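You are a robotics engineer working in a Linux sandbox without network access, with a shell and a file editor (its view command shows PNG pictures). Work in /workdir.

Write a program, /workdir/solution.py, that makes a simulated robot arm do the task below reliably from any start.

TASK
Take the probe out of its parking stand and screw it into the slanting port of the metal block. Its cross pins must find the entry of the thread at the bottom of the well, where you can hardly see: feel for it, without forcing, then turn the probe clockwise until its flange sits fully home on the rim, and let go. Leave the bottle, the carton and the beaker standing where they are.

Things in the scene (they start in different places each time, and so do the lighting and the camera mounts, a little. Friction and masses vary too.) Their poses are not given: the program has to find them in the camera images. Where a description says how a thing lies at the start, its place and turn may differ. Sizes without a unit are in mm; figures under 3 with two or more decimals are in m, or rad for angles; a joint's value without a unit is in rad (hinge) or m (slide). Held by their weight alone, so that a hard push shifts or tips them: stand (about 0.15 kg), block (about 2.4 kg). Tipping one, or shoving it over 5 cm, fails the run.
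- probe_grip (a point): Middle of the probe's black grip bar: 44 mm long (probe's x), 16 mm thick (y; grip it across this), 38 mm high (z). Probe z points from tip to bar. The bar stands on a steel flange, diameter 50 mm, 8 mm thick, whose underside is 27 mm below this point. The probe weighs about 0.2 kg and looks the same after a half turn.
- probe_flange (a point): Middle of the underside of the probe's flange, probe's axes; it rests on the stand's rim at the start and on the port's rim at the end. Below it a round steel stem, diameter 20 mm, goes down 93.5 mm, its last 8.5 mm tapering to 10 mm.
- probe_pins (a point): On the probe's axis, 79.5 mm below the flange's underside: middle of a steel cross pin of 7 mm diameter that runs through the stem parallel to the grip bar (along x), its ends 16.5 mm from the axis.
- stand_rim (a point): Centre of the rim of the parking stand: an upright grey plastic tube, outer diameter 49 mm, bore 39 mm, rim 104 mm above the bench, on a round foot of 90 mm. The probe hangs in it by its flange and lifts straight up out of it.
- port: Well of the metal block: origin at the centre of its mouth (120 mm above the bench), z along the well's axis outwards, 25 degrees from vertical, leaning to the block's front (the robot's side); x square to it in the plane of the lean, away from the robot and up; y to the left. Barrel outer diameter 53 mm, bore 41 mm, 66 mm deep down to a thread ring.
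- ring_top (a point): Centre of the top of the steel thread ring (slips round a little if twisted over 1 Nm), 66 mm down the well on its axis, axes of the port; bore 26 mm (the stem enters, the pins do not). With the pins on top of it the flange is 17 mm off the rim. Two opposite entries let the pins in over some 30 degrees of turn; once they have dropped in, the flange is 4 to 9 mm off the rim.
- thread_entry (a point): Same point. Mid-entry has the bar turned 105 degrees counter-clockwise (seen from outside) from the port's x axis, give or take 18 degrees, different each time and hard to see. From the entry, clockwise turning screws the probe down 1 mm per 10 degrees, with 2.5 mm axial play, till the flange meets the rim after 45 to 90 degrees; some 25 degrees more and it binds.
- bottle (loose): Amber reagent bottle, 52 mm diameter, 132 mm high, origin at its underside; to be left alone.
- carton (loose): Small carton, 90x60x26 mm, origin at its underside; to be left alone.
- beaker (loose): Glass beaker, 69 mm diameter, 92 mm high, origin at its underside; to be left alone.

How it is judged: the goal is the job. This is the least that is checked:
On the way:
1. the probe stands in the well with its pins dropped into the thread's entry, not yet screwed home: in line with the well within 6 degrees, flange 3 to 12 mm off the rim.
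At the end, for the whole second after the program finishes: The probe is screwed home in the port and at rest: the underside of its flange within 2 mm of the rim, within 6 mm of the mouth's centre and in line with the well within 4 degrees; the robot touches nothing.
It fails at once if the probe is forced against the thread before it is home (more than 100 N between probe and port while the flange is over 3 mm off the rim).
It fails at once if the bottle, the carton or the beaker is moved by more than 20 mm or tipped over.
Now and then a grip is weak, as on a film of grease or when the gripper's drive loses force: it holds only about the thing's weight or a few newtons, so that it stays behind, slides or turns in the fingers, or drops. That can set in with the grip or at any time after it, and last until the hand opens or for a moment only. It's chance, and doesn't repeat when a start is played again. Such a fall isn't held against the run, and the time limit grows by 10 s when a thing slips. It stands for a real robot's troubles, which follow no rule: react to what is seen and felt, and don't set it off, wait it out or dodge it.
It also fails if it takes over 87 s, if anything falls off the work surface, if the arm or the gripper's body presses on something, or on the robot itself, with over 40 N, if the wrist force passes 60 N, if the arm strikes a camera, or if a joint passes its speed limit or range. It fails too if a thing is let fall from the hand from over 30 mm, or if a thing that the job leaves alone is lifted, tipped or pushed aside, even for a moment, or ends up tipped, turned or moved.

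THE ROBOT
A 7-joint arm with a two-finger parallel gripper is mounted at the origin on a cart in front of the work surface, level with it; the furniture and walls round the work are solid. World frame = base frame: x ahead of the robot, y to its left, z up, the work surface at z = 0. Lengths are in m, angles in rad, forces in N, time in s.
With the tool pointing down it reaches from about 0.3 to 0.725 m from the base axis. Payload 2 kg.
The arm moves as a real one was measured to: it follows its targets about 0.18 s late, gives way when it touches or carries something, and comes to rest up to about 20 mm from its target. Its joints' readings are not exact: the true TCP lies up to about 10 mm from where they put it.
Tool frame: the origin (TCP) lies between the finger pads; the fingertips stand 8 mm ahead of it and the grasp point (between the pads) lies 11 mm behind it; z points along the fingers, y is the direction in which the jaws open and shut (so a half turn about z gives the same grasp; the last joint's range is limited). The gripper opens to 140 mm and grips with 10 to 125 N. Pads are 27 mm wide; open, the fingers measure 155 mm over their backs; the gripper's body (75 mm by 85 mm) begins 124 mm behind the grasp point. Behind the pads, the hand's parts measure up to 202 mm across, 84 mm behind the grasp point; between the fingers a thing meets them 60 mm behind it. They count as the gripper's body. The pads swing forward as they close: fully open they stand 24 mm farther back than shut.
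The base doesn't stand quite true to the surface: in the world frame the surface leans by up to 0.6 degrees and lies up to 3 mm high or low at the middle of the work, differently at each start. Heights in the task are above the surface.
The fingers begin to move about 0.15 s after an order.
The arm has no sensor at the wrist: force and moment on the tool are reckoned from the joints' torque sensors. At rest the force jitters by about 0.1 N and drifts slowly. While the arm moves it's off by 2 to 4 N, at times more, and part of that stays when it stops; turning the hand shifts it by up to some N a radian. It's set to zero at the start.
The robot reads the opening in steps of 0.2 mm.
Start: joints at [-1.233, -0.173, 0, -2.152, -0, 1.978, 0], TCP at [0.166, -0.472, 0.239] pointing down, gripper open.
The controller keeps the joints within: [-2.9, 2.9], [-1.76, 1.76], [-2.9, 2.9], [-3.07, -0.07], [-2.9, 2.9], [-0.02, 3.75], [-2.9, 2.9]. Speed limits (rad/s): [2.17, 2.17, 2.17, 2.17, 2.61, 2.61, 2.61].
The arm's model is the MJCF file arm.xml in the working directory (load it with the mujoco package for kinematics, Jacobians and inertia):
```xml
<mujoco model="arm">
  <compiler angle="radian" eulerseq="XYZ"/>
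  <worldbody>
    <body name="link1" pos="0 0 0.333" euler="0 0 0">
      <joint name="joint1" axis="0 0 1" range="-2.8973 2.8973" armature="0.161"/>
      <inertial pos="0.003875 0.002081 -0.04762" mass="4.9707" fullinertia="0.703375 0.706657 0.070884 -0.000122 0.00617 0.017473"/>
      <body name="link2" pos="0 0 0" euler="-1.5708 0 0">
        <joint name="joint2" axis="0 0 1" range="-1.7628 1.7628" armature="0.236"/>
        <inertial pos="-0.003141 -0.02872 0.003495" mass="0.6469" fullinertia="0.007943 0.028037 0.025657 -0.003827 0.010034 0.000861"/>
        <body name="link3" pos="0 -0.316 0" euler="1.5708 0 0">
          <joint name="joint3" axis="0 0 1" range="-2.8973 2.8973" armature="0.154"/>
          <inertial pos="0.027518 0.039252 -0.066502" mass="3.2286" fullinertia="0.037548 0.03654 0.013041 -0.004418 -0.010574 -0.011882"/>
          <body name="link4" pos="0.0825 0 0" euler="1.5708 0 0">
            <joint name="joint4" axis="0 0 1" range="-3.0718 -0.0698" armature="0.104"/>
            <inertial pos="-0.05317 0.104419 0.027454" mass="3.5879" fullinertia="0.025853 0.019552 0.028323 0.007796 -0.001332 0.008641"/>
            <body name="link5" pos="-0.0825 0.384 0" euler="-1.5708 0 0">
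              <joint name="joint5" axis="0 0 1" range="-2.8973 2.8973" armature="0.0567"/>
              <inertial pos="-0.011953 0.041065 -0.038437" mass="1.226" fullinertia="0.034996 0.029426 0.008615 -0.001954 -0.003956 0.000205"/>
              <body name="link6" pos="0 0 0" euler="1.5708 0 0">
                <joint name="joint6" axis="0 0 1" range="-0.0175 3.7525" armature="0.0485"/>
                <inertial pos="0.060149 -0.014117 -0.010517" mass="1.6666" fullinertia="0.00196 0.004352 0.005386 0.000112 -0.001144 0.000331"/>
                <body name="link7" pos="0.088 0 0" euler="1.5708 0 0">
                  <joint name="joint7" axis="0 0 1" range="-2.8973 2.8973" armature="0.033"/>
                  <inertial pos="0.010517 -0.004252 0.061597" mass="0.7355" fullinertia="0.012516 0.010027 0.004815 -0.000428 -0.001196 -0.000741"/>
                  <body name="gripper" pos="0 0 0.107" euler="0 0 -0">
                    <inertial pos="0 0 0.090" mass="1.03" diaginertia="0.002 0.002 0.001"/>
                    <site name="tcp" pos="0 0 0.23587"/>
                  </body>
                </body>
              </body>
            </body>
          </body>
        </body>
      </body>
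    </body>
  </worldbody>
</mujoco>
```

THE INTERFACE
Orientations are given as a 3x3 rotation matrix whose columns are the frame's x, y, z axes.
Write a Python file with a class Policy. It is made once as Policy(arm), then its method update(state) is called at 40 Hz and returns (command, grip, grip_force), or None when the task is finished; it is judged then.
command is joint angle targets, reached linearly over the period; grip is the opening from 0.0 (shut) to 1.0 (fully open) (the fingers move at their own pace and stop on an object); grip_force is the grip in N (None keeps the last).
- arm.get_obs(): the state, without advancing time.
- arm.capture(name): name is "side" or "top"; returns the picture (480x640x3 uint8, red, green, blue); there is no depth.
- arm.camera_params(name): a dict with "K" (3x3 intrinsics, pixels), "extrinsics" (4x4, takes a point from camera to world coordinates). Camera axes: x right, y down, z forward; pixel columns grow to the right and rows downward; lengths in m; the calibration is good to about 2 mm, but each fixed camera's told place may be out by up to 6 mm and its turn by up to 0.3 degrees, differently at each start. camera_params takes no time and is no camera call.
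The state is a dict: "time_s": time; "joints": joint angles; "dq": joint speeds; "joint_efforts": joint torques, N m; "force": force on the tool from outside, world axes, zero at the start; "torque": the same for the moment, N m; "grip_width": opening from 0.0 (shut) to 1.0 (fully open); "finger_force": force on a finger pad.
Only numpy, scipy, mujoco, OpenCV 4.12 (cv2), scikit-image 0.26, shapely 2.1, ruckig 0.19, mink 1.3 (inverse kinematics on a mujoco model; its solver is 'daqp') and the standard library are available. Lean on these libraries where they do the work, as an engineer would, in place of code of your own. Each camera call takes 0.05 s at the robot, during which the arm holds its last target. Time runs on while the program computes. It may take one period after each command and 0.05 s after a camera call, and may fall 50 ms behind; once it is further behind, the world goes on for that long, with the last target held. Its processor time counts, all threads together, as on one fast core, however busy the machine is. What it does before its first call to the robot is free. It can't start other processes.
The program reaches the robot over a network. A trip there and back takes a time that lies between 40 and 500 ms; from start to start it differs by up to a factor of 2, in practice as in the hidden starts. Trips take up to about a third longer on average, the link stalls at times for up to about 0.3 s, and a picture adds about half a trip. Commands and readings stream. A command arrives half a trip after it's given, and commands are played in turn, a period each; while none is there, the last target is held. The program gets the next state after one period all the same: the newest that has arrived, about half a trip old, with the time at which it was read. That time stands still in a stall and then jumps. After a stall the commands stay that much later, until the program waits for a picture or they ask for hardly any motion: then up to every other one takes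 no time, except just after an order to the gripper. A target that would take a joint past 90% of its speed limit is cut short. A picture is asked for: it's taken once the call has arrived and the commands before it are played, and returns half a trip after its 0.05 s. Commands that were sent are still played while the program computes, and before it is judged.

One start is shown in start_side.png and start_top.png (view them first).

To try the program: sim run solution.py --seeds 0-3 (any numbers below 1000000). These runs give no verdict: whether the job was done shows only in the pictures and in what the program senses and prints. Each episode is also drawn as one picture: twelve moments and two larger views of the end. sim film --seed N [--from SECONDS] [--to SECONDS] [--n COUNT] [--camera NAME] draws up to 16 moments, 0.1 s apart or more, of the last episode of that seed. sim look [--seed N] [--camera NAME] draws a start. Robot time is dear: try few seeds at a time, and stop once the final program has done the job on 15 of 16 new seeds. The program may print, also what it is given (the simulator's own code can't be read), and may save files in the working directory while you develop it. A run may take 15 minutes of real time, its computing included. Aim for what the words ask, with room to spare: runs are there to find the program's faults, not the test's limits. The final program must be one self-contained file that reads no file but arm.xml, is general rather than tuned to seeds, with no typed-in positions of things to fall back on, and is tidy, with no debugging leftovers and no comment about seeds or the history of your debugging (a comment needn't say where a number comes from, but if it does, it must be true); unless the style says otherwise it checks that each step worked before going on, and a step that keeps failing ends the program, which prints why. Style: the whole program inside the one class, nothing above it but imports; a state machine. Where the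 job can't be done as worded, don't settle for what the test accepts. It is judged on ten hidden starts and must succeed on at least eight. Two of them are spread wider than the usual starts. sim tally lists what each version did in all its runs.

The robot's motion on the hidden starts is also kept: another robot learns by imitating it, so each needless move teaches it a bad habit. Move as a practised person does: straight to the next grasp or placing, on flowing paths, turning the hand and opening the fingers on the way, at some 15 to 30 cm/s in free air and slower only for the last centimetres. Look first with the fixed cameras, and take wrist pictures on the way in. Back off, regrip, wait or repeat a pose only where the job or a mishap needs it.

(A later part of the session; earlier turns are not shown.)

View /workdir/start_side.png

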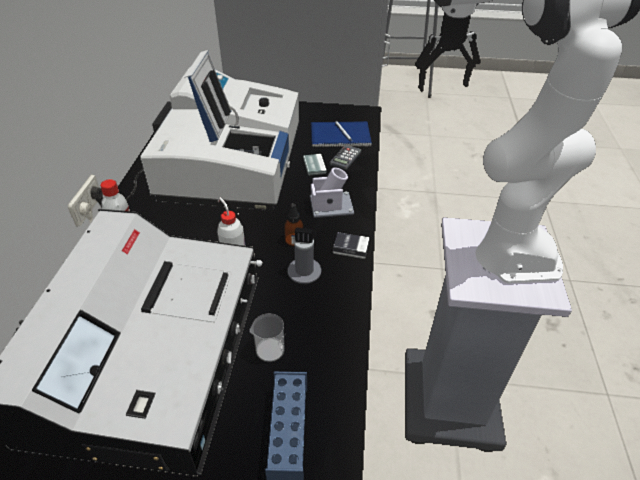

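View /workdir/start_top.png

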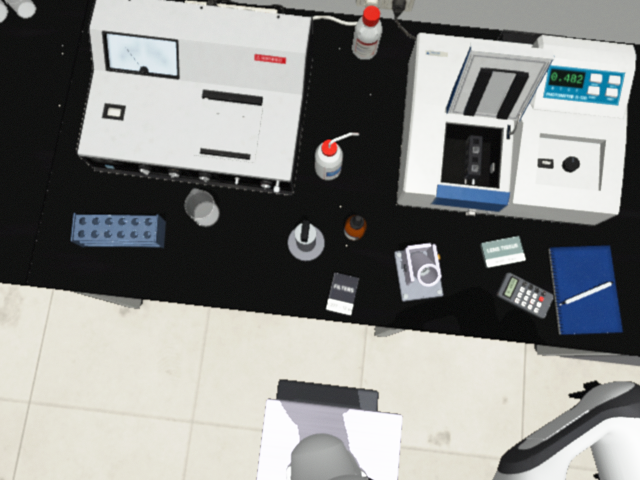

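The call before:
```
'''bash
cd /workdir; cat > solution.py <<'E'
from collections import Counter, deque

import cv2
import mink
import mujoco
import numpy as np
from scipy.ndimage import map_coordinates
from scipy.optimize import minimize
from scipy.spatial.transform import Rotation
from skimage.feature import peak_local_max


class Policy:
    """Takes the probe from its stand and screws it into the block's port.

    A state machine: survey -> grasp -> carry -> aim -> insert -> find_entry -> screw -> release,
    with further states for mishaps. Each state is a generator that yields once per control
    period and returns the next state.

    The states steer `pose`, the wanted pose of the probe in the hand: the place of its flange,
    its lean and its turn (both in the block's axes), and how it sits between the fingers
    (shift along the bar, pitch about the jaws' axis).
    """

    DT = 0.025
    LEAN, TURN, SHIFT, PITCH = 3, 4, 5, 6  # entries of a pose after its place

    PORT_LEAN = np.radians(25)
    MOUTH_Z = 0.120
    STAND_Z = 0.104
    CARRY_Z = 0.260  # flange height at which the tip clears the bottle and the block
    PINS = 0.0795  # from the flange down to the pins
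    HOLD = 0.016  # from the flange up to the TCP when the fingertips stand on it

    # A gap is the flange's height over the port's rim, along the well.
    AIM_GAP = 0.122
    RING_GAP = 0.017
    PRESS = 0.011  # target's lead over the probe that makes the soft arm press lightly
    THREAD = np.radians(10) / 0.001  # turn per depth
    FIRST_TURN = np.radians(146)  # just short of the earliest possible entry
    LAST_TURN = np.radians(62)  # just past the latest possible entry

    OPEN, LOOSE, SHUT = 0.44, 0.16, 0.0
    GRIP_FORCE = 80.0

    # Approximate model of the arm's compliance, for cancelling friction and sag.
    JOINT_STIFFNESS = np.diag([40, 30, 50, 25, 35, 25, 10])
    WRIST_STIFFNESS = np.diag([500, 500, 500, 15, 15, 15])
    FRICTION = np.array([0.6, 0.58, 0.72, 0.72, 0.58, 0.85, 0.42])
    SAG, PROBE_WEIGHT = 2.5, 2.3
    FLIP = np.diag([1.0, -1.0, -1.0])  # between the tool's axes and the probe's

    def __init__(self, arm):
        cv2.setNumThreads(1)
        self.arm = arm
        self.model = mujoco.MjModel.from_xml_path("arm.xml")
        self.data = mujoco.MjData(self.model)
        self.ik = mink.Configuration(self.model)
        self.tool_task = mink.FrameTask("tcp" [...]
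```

```text
0 [-5.5  4.2 -6.7] 39.0 0.93 [ 0.  -1.2]
1 [ 3.6 -4.   4.5] -34.5 0.96 [ 1.1 -0.2]
2 [ 4.5  6.7 -8.5] 18.0 0.71 [-0.8 -0.7]
3 [ 1.1  2.1 -1.8] 1.5 0.92 [-1.7  0. ]
4 [ 8.9  1.1 -0.3] 1.5 0.95 [0.9 0.2]
5 [ 1.9  1.1 -0.8] -21.0 0.89 [ 0.  -0.5]
6 [-0.7  1.2 -1.7] -31.5 0.95 [-0.2 -0. ]
7 [-0.6 -0.4  0.3] -36.0 0.96 [-1.2 -0.7]
8 [-0.7 -4.   5.4] -33.0 0.95 [0.3 0.3]
9 [-4.1  6.7 -7.2] -28.5 0.95 [0.3 0.4]
10 [ 1.5  3.3 -4.5] 15.0 0.96 [ 0.3 -0.6]
11 [19.4  1.5 -0. ] 4.5 0.93 [-0.3  0.6]
12 [ 2.5 -1.1  1.9] -42.0 0.95 [-0.7  0.4]
13 [-7.9 -2.2  1.2] -28.5 0.97 [-0.2 -0.1]
14 [ 6.9 -1.7  2.3] 21.0 0.94 [-0.8  0.8]
15 [-3.3  2.7 -4. ] 4.5 0.96 [-0.6 -0.7]
seed 0: ran (29.03 s, 0.32 s of it while the program computed) {'wrist_N': 17.06, 'joint_speed': 0.56}
    The probe caught 76 mm above home.
    The probe is screwed home.
    grasp@0.9 carry@6.5 aim@9.9 (fit [  3. -10.  -1.   1.   3.] h 7 lag 22) insert@11.0 work_in@14.0 find_entry@21.1 (ring 10.9) screw@22.8 release@25.9 (gap 0.4 turn 8 tilt 0.4 lat [ 9.6 -7.2]) end@27.4
seed 1: ran (36.92 s, 0.34 s of it while the program computed) {'wrist_N': 19.76, 'joint_speed': 0.7}
    The flange stopped 2.2 mm above the rim.
    The probe is screwed home.
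    grasp@1.1 carry@5.2 aim@9.3 (fit [-12.  11.  -0.  -5.  -8.] h 3 lag 24) insert@10.7 find_entry@15.2 (ring 11.3) screw@17.6 screw@25.6 release@33.6 (gap -19.6 turn -230 tilt 3.1 lat [ 99.2 -88.4]) end@35.3
seed 2: stopped at 33.03 s: the force at the wrist passed 60 N (33.03 s, 0.33 s of it while the program computed) {'wrist_N': 61.98, 'joint_speed': 0.68}
    The flange stopped 17.1 mm above the rim.
seed 0 drawn, picture: /workdir/pics/film_25_0.png
seed 1 drawn, picture: /workdir/pics/film_25_1.png
seed 2 drawn, picture: /workdir/pics/film_25_2.png
3 run

10.85 insert g 121.4/123 a 146/146 p [-8.8 13.7] tl [ 0.3 -0.1] F [-6.  6.  1.] T 0.12 w 13.7 78
11.02 insert g 121.4/122 a 146/146 p [-9.1 13.9] tl [ 0.3 -0.1] F [-6.  6.  1.] T 0.09 w 13.7 78
11.15 insert g 121.4/118 a 146/146 p [-9.9 14.5] tl [ 0.3 -0.1] F [-6.  6.  1.] T 0.10 w 13.7 78
11.29 insert g 121.4/113 a 146/146 p [-11.   15.2] tl [ 0.3 -0.1] F [-6.  6.  1.] T 0.10 w 13.7 78
11.46 insert g 121.5/108 a 146/146 p [-11.5  15.9] tl [ 0.2 -0.2] F [-6.  6.  1.] T 0.11 w 13.7 78
11.62 insert g 120.7/102 a 146/146 p [-9.8 15.3] tl [-0.  -0.3] F [-7.  6.  0.] T 0.13 w 13.7 78
11.74 insert g 118.1/97 a 146/146 p [-7.2 12. ] tl [-0.2 -0.3] F [-7.  6. -1.] T 0.15 w 13.7 78
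11.92 insert g 112.0/92 a 146/146 p [-4.1  6.2] tl [-0.3 -0.2] F [-7.  5. -1.] T 0.20 w 13.7 78
12.07 insert g 106.3/87 a 146/146 p [-2.1  2. ] tl [-0.3 -0.1] F [-7.  4.  0.] T 0.21 w 13.7 78
12.20 insert g 101.6/81 a 146/146 p [-1.  -0.3] tl [-0.2 -0.1] F [-7.  4. -0.] T 0.17 w 13.7 78
12.37 insert g 96.5/76 a 146/146 p [ 0.2 -1.4] tl [-0.2 -0. ] F [-7.  4.  1.] T 0.20 w 13.7 78
12.52 insert g 92.1/71 a 146/146 p [ 1.4 -1.5] tl [-0.2  0.1] F [-7.  5.  2.] T 0.16 w 13.7 78
12.66 insert g 87.6/66 a 146/146 p [ 2.1 -1.5] tl [-0.1  0.1] F [-6.  6.  2.] T 0.08 w 13.7 78
12.81 insert g 82.5/60 a 146/146 p [ 1.8 -1.2] tl [-0.   0.1] F [-7.  6.  1.] T 0.13 w 13.7 78
12.97 insert g 76.8/55 a 146/146 p [ 1.7 -1. ] tl [-0.   0.1] F [-6.  6.  1.] T 0.09 w 13.7 78
13.12 insert g 71.4/50 a 146/146 p [ 1.6 -1. ] tl [0.  0.1] F [-7.  5.  1.] T 0.14 w 13.7 78
13.27 insert g 66.2/45 a 146/146 p [ 1.5 -0.9] tl [0.  0.1] F [-6.  5.  1.] T 0.11 w 13.7 78
13.40 insert g 61.5/39 a 146/146 p [ 1.3 -0.8] tl [0.  0.1] F [-6.  5.  1.] T 0.12 w 13.7 78
13.56 insert g 56.1/34 a 146/146 p [ 1.2 -0.7] tl [-0.   0.1] F [-5.  6.  1.] T 0.03 w 13.7 78
13.72 insert g 50.6/29 a 146/146 p [ 1.1 -0.6] tl [-0.   0.1] F [-6.  6.  0.] T 0.07 w 13.7 78
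13.85 insert g 46.0/24 a 146/146 p [ 0.9 -0.5] tl [-0.   0.1] F [-6.  6. -1.] T 0.04 w 13.7 78
14.00 insert g 40.9/18 a 146/146 p [ 0.8 -0.4] tl [-0.  0.] F [-6.  6. -1.] T 0.07 w 13.7 78
14.17 insert g 35.1/13 a 146/146 p [ 0.6 -0.3] tl [-0.  0.] F [-6.  6. -0.] T 0.04 w 13.7 78
14.32 insert g 29.9/8 a 146/146 p [ 0.5 -0.2] tl [-0. -0.] F [-7.  6. -0.] T 0.10 w 13.7 78
14.46 insert g 25.0/6 a 146/146 p [ 0.3 -0.1] tl [-0. -0.] F [-8.  6. -1.] T 0.15 w 13.7 78
14.61 insert g 19.8/6 a 146/146 p [ 0.1 -0. ] tl [-0.  -0.1] F [-7.  6. -1.] T 0.07 w 13.7 78
14.76 insert g 15.1/6 a 146/146 p [ 0.4 -0. ] tl [-0.1 -0.1] F [-7.  6.  2.] T 0.04 w 13.7 78
14.89 insert g 11.9/3 a 146/146 p [0.4 0.2] tl [-0.1 -0.1] F [-7.  7.  1.] T 0.05 w 13.7 78
15.06 insert g 11.3/1 a 146/146 p [0.8 0.4] tl [-0.2 -0.1] F [-10.   7.  10.] T 0.07 w 13.7 79
15.22 find_en g 17.0/6 a 146/146 p [0.9 0.3] tl [-0.2 -0.1] F [-10.   6.  10.] T 0.08 w 13.7 79
15.37 find_en g 17.0/5 a 146/143 p [0.8 0.3] tl [-0.2 -0.1] F [-10.   6.  10.] T 0.06 w 13.7 79
15.50 find_en g 17.0/4 a 146/138 p [0.9 0.3] tl [-0.2 -0.1] F [-10.   6.  10.] T 0.08 w 13.7 79
15.66 find_en g 16.9/4 a 146/133 p [0.9 0.3] tl [-0.2 -0. ] F [-10.   6.  12.] T 0.09 w 13.7 79
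15.81 find_en g 16.8/4 a 145/129 p [1.  0.4] tl [-0.2  0. ] F [-11.   7.  13.] T 0.14 w 13.7 79
15.96 find_en g 16.7/4 a 142/124 p [1.1 0.5] tl [-0.2  0.1] F [-11.   7.  12.] T 0.21 w 13.7 79
16.12 find_en g 15.9/3 a 138/119 p [1.9 0.8] tl [-0.2  0.1] F [-10.   6.  12.] T 0.28 w 13.7 79
16.27 find_en g 15.3/3 a 133/114 p [2.6 0.9] tl [-0.3  0.1] F [-10.   7.  12.] T 0.32 w 13.7 79
16.42 find_en g 14.7/2 a 128/110 p [2.1 0.4] tl [-0.2  0.1] F [-9.  6. 11.] T 0.33 w 13.7 79
16.54 find_en g 14.4/2 a 124/105 p [2.1 0.3] tl [-0.1  0.1] F [-9.  7. 12.] T 0.29 w 13.7 79
16.72 find_en g 14.1/1 a 119/100 p [2.4 0.7] tl [-0.1  0.1] F [-9.  8. 13.] T 0.38 w 13.7 79
16.83 find_en g 13.9/1 a 115/96 p [2.5 0.9] tl [-0.1  0.1] F [-9.  8. 13.] T 0.43 w 13.7 79
17.01 find_en g 13.5/1 a 110/91 p [2.6 1.1] tl [-0.   0.1] F [-9.  8. 12.] T 0.45 w 13.7 79
17.16 find_en g 12.9/0 a 105/86 p [2.3 0.8] tl [0.1 0.1] F [-8.  9. 13.] T 0.42 w 13.7 79
17.31 find_en g 12.6/-0 a 100/81 p [2.4 0.9] tl [0.1 0.1] F [-8.  9. 12.] T 0.44 w 13.7 79
17.47 find_en g 12.3/-0 a 95/77 p [2.6 1.2] tl [0.1 0.1] F [-7.  9. 12.] T 0.41 w 13.7 79
17.60 find_en g 12.0/-1 a 91/72 p [2.7 1.4] tl [0.2 0. ] F [-7.  9. 12.] T 0.44 w 13.7 79
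17.75 screw g 11.2/0 a 86/66 p [3.3 1.6] tl [0.1 0. ] F [-6. 10. 10.] T 0.56 w 13.7 79
17.91 screw g 10.2/-0 a 81/60 p [4.2 1.9] tl [ 0. -0.] F [-6. 10. 11.] T 0.56 w 13.7 79
18.05 screw g 9.8/-1 a 77/54 p [4.4 2.2] tl [-0. -0.] F [-6. 10. 10.] T 0.63 w 13.7 79
18.22 screw g 9.3/-1 a 71/48 p [4.  2.5] tl [ 0. -0.] F [-4.  7.  6.] T 0.53 w 13.7 79
18.35 screw g 8.9/-2 a 66/42 p [3.9 2.4] tl [ 0.1 -0. ] F [-3.  8.  6.] T 0.52 w 13.7 79
18.52 screw g 8.1/-2 a 60/37 p [4.  2.8] tl [-0.  -0.1] F [-4.  9.  7.] T 0.61 w 13.7 79
18.67 screw g 7.2/-3 a 54/32 p [4.1 3.2] tl [-0.  -0.1] F [-3.  7.  7.] T 0.49 w 13.7 79
18.82 screw g 6.9/-4 a 48/26 p [4.  3.5] tl [ 0.  -0.1] F [-4.  7.  8.] T 0.59 w 13.7 79
18.96 screw g 6.7/-4 a 42/20 p [4.1 3.6] tl [-0.  -0.1] F [-3.  5.  9.] T 0.46 w 13.7 79
19.11 screw g 6.5/-4 a 37/14 p [4.4 3.8] tl [-0.1 -0.1] F [-4.  5.  8.] T 0.48 w 13.7 79
19.26 screw g 6.3/-4 a 32/8 p [4.9 3.9] tl [-0.1 -0.1] F [-3.  6.  9.] T 0.49 w 13.7 79
19.40 screw g 5.9/-5 a 26/2 p [5.4 3.9] tl [-0.2 -0. ] F [-2.  5.  8.] T 0.47 w 13.7 79
19.55 screw g 5.6/-5 a 20/-4 p [5.9 4.4] tl [-0.2 -0. ] F [-3.  5.  8.] T 0.48 w 13.7 79
19.70 screw g 5.2/-5 a 14/-10 p [6.4 5.1] tl [-0.3 -0. ] F [-4.  6.  8.] T 0.61 w 13.7 79
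19.86 screw g 4.7/-6 a 8/-16 p [7.4 5.7] tl [-0.4 -0. ] F [-3.  5.  6.] T 0.61 w 13.7 79
20.00 screw g 4.2/-6 a 3/-22 p [8.3 5.9] tl [-0.6  0. ] F [-1.  6.  5.] T 0.75 w 13.7 78
20.17 screw g 3.8/-7 a -3/-28 p [9.3 6. ] tl [-0.7  0.1] F [0. 6. 5.] T 0.94 w 13.7 78
20.31 screw g 3.5/-7 a -9/-34 p [10.1  6.1] tl [-0.8  0.1] F [-1.  5.  7.] T 0.81 w 13.7 79
20.45 screw g 3.2/-7 a -14/-40 p [11.   5.2] tl [-0.8  0.2] F [1. 5. 3.] T 1.04 w 13.7 78
20.60 screw g 3.1/-8 a -20/-47 p [13.8  2.7] tl [-0.9  0.4] F [2. 3. 5.] T 0.96 w 13.7 79
20.77 screw g 1.9/-8 a -27/-52 p [13.6  0.8] tl [-0.7  0.5] F [-1.  3. 10.] T 0.47 w 13.7 81
20.91 screw g 1.9/-9 a -33/-57 p [14.7  0.4] tl [-0.8  0.5] F [0. 3. 4.] T 0.81 w 13.6 79
21.06 screw g 2.0/-9 a -39/-61 p [16.8  0.6] tl [-0.9  0.4] F [1. 1. 5.] T 0.66 w 13.6 80
21.22 screw g 1.8/-9 a -45/-64 p [18.6 -0.1] tl [-0.9  0.5] F [ 3. -1.  3.] T 0.96 w 13.6 79
21.37 screw g 1.9/-9 a -50/-66 p [20.7 -2.1] tl [-1.   0.6] F [0. 3. 7.] T 0.72 w 13.6 80
21.52 screw g 1.8/-9 a -55/-66 p [20.9 -2.1] tl [-1.   0.6] F [2. 0. 6.] T 0.93 w 13.6 79
21.67 screw g 1.9/-9 a -59/-66 p [21.9 -3.2] tl [-0.9  0.6] F [2. 0. 5.] T 0.85 w 13.6 81
21.81 screw g 2.0/-9 a -62/-66 p [23.3 -4.6] tl [-0.9  0.6] F [2. 1. 4.] T 0.84 w 13.7 81
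21.97 screw g 1.9/-9 a -63/-66 p [24.4 -5.2] tl [-0.9  0.6] F [-0.  1.  5.] T 0.69 w 13.7 82
22.11 screw g 2.0/-9 a -64/-66 p [24.5 -5.4] tl [-0.7  0.5] F [0. 1. 6.] T 0.58 w 13.7 82
22.25 screw g 2.0/-9 a -64/-66 p [24.4 -5.5] tl [-0.5  0.4] F [-1.  1.  6.] T 0.54 w 13.7 83
22.42 screw g 2.0/-9 a -65/-66 p [24.4 -5.6] tl [-0.2  0.3] F [-2.  2.  6.] T 0.53 w 13.7 84
22.55 screw g 1.9/-9 a -65/-66 p [24.4 -5.6] tl [-0.   0.3] F [-2.  2.  7.] T 0.53 w 13.7 84
22.72 screw g 1.9/-9 a -65/-66 p [24.6 -5.7] tl [0.2 0.2] F [-3.  3.  7.] T 0.53 w 13.7 84
22.87 screw g 2.0/-9 a -65/-66 p [24.8 -5.8] tl [0.4 0.1] F [-2.  3.  8.] T 0.54 w 13.7 84
23.02 screw g 2.0/-9 a -65/-67 p [25.1 -5.9] tl [0.5 0. ] F [-3.  4.  8.] T 0.52 w 13.7 84
23.16 screw g 2.0/-9 a -65/-70 p [25.2 -6. ] tl [ 0.6 -0. ] F [-3.  4.  9.] T 0.50 w 13.7 84
23.28 screw g 2.1/-9 a -65/-75 p [25.4 -6. ] tl [ 0.6 -0.1] F [-3.  4.  9.] T 0.51 w 13.7 84
23.47 screw g 2.1/-9 a -65/-82 p [25.6 -6.1] tl [ 0.6 -0.1] F [-3.  4.  9.] T 0.51 w 13.7 84
23.61 screw g 2.1/-9 a -66/-87 p [25.9 -6.4] tl [ 0.6 -0.2] F [-2.  4.  7.] T 0.59 w 13.7 85
23.75 screw g 1.9/-9 a -68/-93 p [27.4 -6.6] tl [ 0.5 -0.2] F [-1.  3.  3.] T 0.66 w 13.7 85
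23.91 screw g 1.8/-9 a -74/-96 p [31.2 -7.4] tl [ 0.4 -0.1] F [0. 2. 2.] T 0.67 w 13.7 85
24.06 screw g 1.8/-9 a -79/-99 p [35.5 -8.6] tl [-0.  -0.1] F [-1.  1.  1.] T 0.56 w 13.7 84
24.22 screw g 1.8/-9 a -85/-100 p [39.3 -9.8] tl [-0.5  0. ] F [-0.  1.  2.] T 0.59 w 13.7 85
24.37 screw g 2.0/-9 a -90/-100 p [ 42.7 -11.3] tl [-1.   0.1] F [-1.  1.  2.] T 0.49 w 13.7 84
24.51 screw g 2.0/-9 a -93/-100 p [ 44.8 -11.9] tl [-1.2  0.2] F [-0.  0.  2.] T 0.53 w 13.6 85
24.66 screw g 2.2/-9 a -96/-101 p [ 46.6 -13.4] tl [-1.4  0.2] F [1. 1. 1.] T 0.55 w 13.6 84
24.79 screw g 2.2/-9 a -97/-103 p [ 47.7 -13.7] tl [-1.4  0.2] F [-0.  1.  3.] T 0.50 w 13.7 84
24.96 screw g 2.3/-9 a -97/-109 p [ 48.3 -14.2] tl [-1.3  0.2] F [-0.  1.  2.] T 0.54 w 13.7 84
25.11 screw g 2.2/-9 a -98/-115 p [ 49.  -14.5] tl [-1.1  0.1] F [0. 1. 2.] T 0.56 w 13.7 84
25.27 screw g 2.1/-9 a -99/-121 p [ 50.3 -15. ] tl [-0.8  0.1] F [0. 0. 2.] T 0.59 w 13.7 84
25.39 screw g 2.1/-9 a -101/-126 p [ 52.3 -16.4] tl [-0.6  0.1] F [-1.  0.  2.] T 0.54 w 13.6 84
25.56 screw g 2.1/-9 a -107/-130 p [ 56.6 -19.3] tl [-0.6  0.2] F [-0. -1.  1.] T 0.54 w 13.6 83
25.70 screw g 2.2/-9 a -112/-135 p [ 60.5 -22.4] tl [-0.6  0.4] F [ 2. -1. -0.] T 0.62 w 13.6 83
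25.87 screw g 2.2/-9 a -118/-140 p [ 64.7 -26.5] tl [-0.7  0.6] F [ 0. -2.  1.] T 0.51 w 13.6 82
26.02 screw g 2.3/-9 a -124/-145 p [ 67.3 -29.7] tl [-0.6  0.7] F [ 1. -4.  1.] T 0.63 w 13.6 81
26.16 screw g 2.4/-9 a -128/-150 p [ 69.1 -31.8] tl [-0.6  0.8] F [-1. -4.  2.] T 0.53 w 13.6 82
26.30 screw g 2.7/-9 a -132/-155 p [ 71.  -34.9] tl [-0.7  0.9] F [ 0. -5.  1.] T 0.62 w 13.6 81
26.47 screw g 3.3/-8 a -138/-160 p [ 72.8 -37.7] tl [-0.6  1. ] F [-1. -5.  2.] T 0.54 w 13.6 81
26.60 screw g 3.9/-8 a -142/-166 p [ 73.6 -39.1] tl [-0.5  0.9] F [-1. -5.  2.] T 0.50 w 13.6 81
26.76 screw g 4.4/-7 a -148/-172 p [ 74.4 -40.9] tl [-0.3  0.9] F [-2. -5.  4.] T 0.52 w 13.6 81
26.90 screw g 4.7/-7 a -153/-178 p [ 75. -43.] tl [-0.1  0.8] F [-2. -4.  4.] T 0.43 w 13.6 80
27.07 screw g 5.0/-6 a -159/-184 p [ 75.3 -45.4] tl [0.2 0.7] F [-2. -4.  4.] T 0.36 w 13.6 81
27.22 screw g 5.1/-6 a -165/-190 p [ 75.2 -47.1] tl [0.5 0.6] F [-3. -5.  4.] T 0.41 w 13.6 81
27.35 screw g 5.0/-6 a -171/-196 p [ 74.5 -48.1] tl [0.7 0.3] F [-4. -3.  5.] T 0.23 w 13.6 81
27.51 screw g 4.3/-6 a -177/-202 p [ 74.1 -48.7] tl [1.  0.1] F [-5. -3.  6.] T 0.23 w 13.6 82
27.67 screw g 3.5/-7 a -184/-208 p [ 73.1 -49.5] tl [1.3 0.1] F [-5. -2.  7.] T 0.15 w 13.6 83
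27.82 screw g 2.6/-8 a -190/-214 p [ 71.5 -51. ] tl [1.5 0.1] F [-5. -1.  7.] T 0.04 w 13.6 84
27.97 screw g 0.9/-9 a -196/-220 p [ 68.6 -51.4] tl [ 1.8 -0.1] F [-6. -0.  7.] T -0.09 w 13.6 85
28.12 screw g -1.6/-11 a -203/-225 p [ 65.7 -50.2] tl [ 2.2 -0.7] F [-7.  0.  9.] T 0.05 w 13.6 86
28.27 screw g -3.0/-12 a -209/-229 p [ 66.7 -46. ] tl [ 2.1 -1.4] F [-7. -0.  2.] T 0.55 w 13.6 82
28.40 screw g -3.8/-14 a -214/-232 p [ 66.2 -41.5] tl [ 2.1 -2.5] F [-6. -1.  1.] T 0.78 w 13.6 81
28.57 screw g -3.3/-14 a -220/-233 p [ 66.3 -39.1] tl [ 1.6 -4. ] F [-6. -0.  4.] T 0.98 w 13.6 84
28.70 screw g -3.1/-14 a -223/-233 p [ 68.3 -45.1] tl [ 0.7 -4.6] F [-6. 12. 13.] T 0.58 w 13.6 93
28.87 screw g -5.8/-15 a -226/-233 p [ 73.2 -52.2] tl [-0.5 -3.6] F [-4. 13. 13.] T 0.57 w 13.6 92
29.01 screw g -6.3/-16 a -227/-233 p [ 74.8 -55.7] tl [-1.4 -3.8] F [-3. 14. 15.] T 0.53 w 13.6 93
29.16 screw g -6.9/-17 a -228/-233 p [ 76.6 -58.1] tl [-2.3 -4. ] F [-4. 14. 16.] T 0.52 w 13.6 93
29.31 screw g -7.5/-18 a -229/-233 p [ 77.9 -59.7] tl [-2.9 -4. ] F [-5. 13. 17.] T 0.62 w 13.6 93
29.45 screw g -8.2/-19 a -229/-233 p [ 79.2 -60.8] tl [-3.1 -3.8] F [-5. 13. 18.] T 0.71 w 13.6 93
29.62 screw g -8.8/-19 a -229/-233 p [ 80.2 -61.6] tl [-3.2 -3.6] F [-4. 13. 19.] T 0.66 w 13.6 94
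29.76 screw g -9.2/-20 a -229/-233 p [ 81. -62.] tl [-3.2 -3.6] F [-5. 13. 19.] T 0.73 w 13.6 93
29.92 screw g -10.1/-20 a -229/-233 p [ 82.6 -63.2] tl [-3.1 -3.4] F [-5. 13. 18.] T 0.76 w 13.6 93
30.07 screw g -10.6/-21 a -229/-233 p [ 83.9 -64.4] tl [-2.8 -3.4] F [-5. 13. 19.] T 0.77 w 13.6 93
30.21 screw g -10.9/-22 a -228/-233 p [ 84.6 -65.1] tl [-2.5 -3.5] F [-5. 14. 18.] T 0.75 w 13.6 93
30.36 screw g -11.1/-22 a -228/-233 p [ 85.1 -65.6] tl [-2.1 -3.5] F [-5. 15. 18.] T 0.70 w 13.6 93
30.52 screw g -11.2/-22 a -228/-233 p [ 85.4 -66. ] tl [-1.8 -3.6] F [-4. 15. 17.] T 0.61 w 13.6 94
30.66 screw g -11.5/-22 a -228/-233 p [ 85.9 -67. ] tl [-1.5 -3.6] F [-4. 16. 17.] T 0.60 w 13.6 93
30.80 screw g -12.2/-23 a -228/-233 p [ 87.1 -69. ] tl [-1.5 -3.5] F [-3. 16. 16.] T 0.55 w 13.6 91
30.96 screw g -12.6/-23 a -228/-233 p [ 88.  -70.6] tl [-1.4 -3.4] F [-3. 16. 16.] T 0.54 w 13.6 90
31.12 screw g -13.0/-24 a -228/-233 p [ 88.7 -71.9] tl [-1.5 -3.3] F [-3. 16. 16.] T 0.57 w 13.6 89
31.27 screw g -13.4/-24 a -228/-233 p [ 89.5 -73.3] tl [-1.5 -3.2] F [-3. 16. 17.] T 0.61 w 13.6 90
31.40 screw g -13.9/-24 a -228/-233 p [ 90.4 -74.8] tl [-1.6 -3.1] F [-3. 15. 17.] T 0.63 w 13.6 90
31.57 screw g -14.5/-25 a -228/-233 p [ 91.6 -76.9] tl [-1.7 -2.9] F [-4. 15. 17.] T 0.69 w 13.6 90
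31.71 screw g -15.0/-26 a -229/-233 p [ 92.5 -78.5] tl [-1.8 -2.8] F [-4. 15. 17.] T 0.70 w 13.6 90
31.86 screw g -15.5/-26 a -229/-233 p [ 93.5 -80.1] tl [-1.9 -2.7] F [-4. 16. 18.] T 0.76 w 13.6 90
32.02 screw g -16.0/-27 a -229/-233 p [ 94.5 -81.7] tl [-2.  -2.7] F [-4. 16. 18.] T 0.70 w 13.6 90
32.16 screw g -16.5/-27 a -229/-233 p [ 95.4 -83.2] tl [-2.1 -2.6] F [-4. 16. 18.] T 0.75 w 13.6 90
32.31 screw g -16.8/-27 a -229/-233 p [ 96.3 -84.5] tl [-2.1 -2.5] F [-5. 15. 18.] T 0.76 w 13.6 90
32.45 screw g -17.2/-28 a -229/-233 p [ 97.1 -85.5] tl [-2.1 -2.5] F [-4. 16. 19.] T 0.74 w 13.6 90
32.62 screw g -17.6/-28 a -229/-233 p [ 98.  -86.9] tl [-2.1 -2.4] F [-5. 15. 19.] T 0.78 w 13.6 90
32.77 screw g -18.1/-29 a -229/-233 p [ 98.9 -88.2] tl [-2.1 -2.3] F [-5. 15. 19.] T 0.80 w 13.6 90
32.90 screw g -18.4/-29 a -229/-233 p [ 99.6 -89.2] tl [-2.  -2.3] F [-5. 15. 18.] T 0.78 w 13.6 90
33.05 screw g -18.6/-29 a -229/-233 p [100.1 -89.9] tl [-2.  -2.4] F [-5. 15. 19.] T 0.80 w 13.6 90
33.19 screw g -18.7/-30 a -229/-233 p [100.6 -90.6] tl [-1.9 -2.4] F [-5. 15. 19.] T 0.79 w 13.6 90
33.35 screw g -19.0/-30 a -229/-233 p [101.3 -91.6] tl [-1.9 -2.4] F [-5. 15. 19.] T 0.80 w 13.6 90
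33.49 screw g -19.3/-30 a -229/-233 p [102.  -92.5] tl [-1.9 -2.4] F [-6. 15. 18.] T 0.82 w 13.6 90
33.64 release g -19.6/-30 a -230/-233 p [102.7 -93.4] tl [-1.9 -2.4] F [-6. 14. 18.] T 0.84 w 13.6 90
33.81 release g -19.8/-30 a -230/-233 p [103.3 -94.2] tl [-1.8 -2.5] F [-6. 15. 18.] T 0.80 w 13.6 90
33.97 release g -20.0/-28 a -230/-233 p [103.8 -95. ] tl [-1.8 -2.5] F [-6. 14. 17.] T 0.80 w 13.6 90
34.11 release g -20.3/-18 a -230/-233 p [104.3 -95.6] tl [-1.8 -2.5] F [-5. 14. 19.] T 0.79 w 13.6 90
34.27 release g -24.7/2 a -230/-233 p [ 99.4 -97.6] tl [-1.2 -2.4] F [-7. 10. 20.] T 0.41 w 35.9 11
34.39 release g -28.4/24 a -230/-233 p [  92.5 -108. ] tl [-0.5 -1.7] F [-4. 11. 16.] T 0.40 w 61.5 7
34.56 release g -28.0/46 a -230/-233 p [  92.1 -107.8] tl [-0.4 -1.9] F [-5.  9.  6.] T 0.33 w 61.6 2
34.71 release g -23.3/65 a -231/-233 p [  83.6 -108.5] tl [ 0.5 -2.3] F [-6.  6. -1.] T 0.32 w 61.6 0
34.86 release g -2.3/74 a -231/-233 p [  78.2 -111.2] tl [ 1.1 -3.1] F [-5.  6. -1.] T 0.24 w 61.6 0
34.98 release g 22.9/75 a -232/-233 p [  79.  -113.1] tl [ 1.1 -3.6] F [-5.  5.  1.] T 0.36 w 61.6 0
35.17 release g 64.3/75 a -232/-233 p [  79.9 -113.7] tl [ 1.4 -3.4] F [-5.  7.  2.] T 0.23 w 61.6 0
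```

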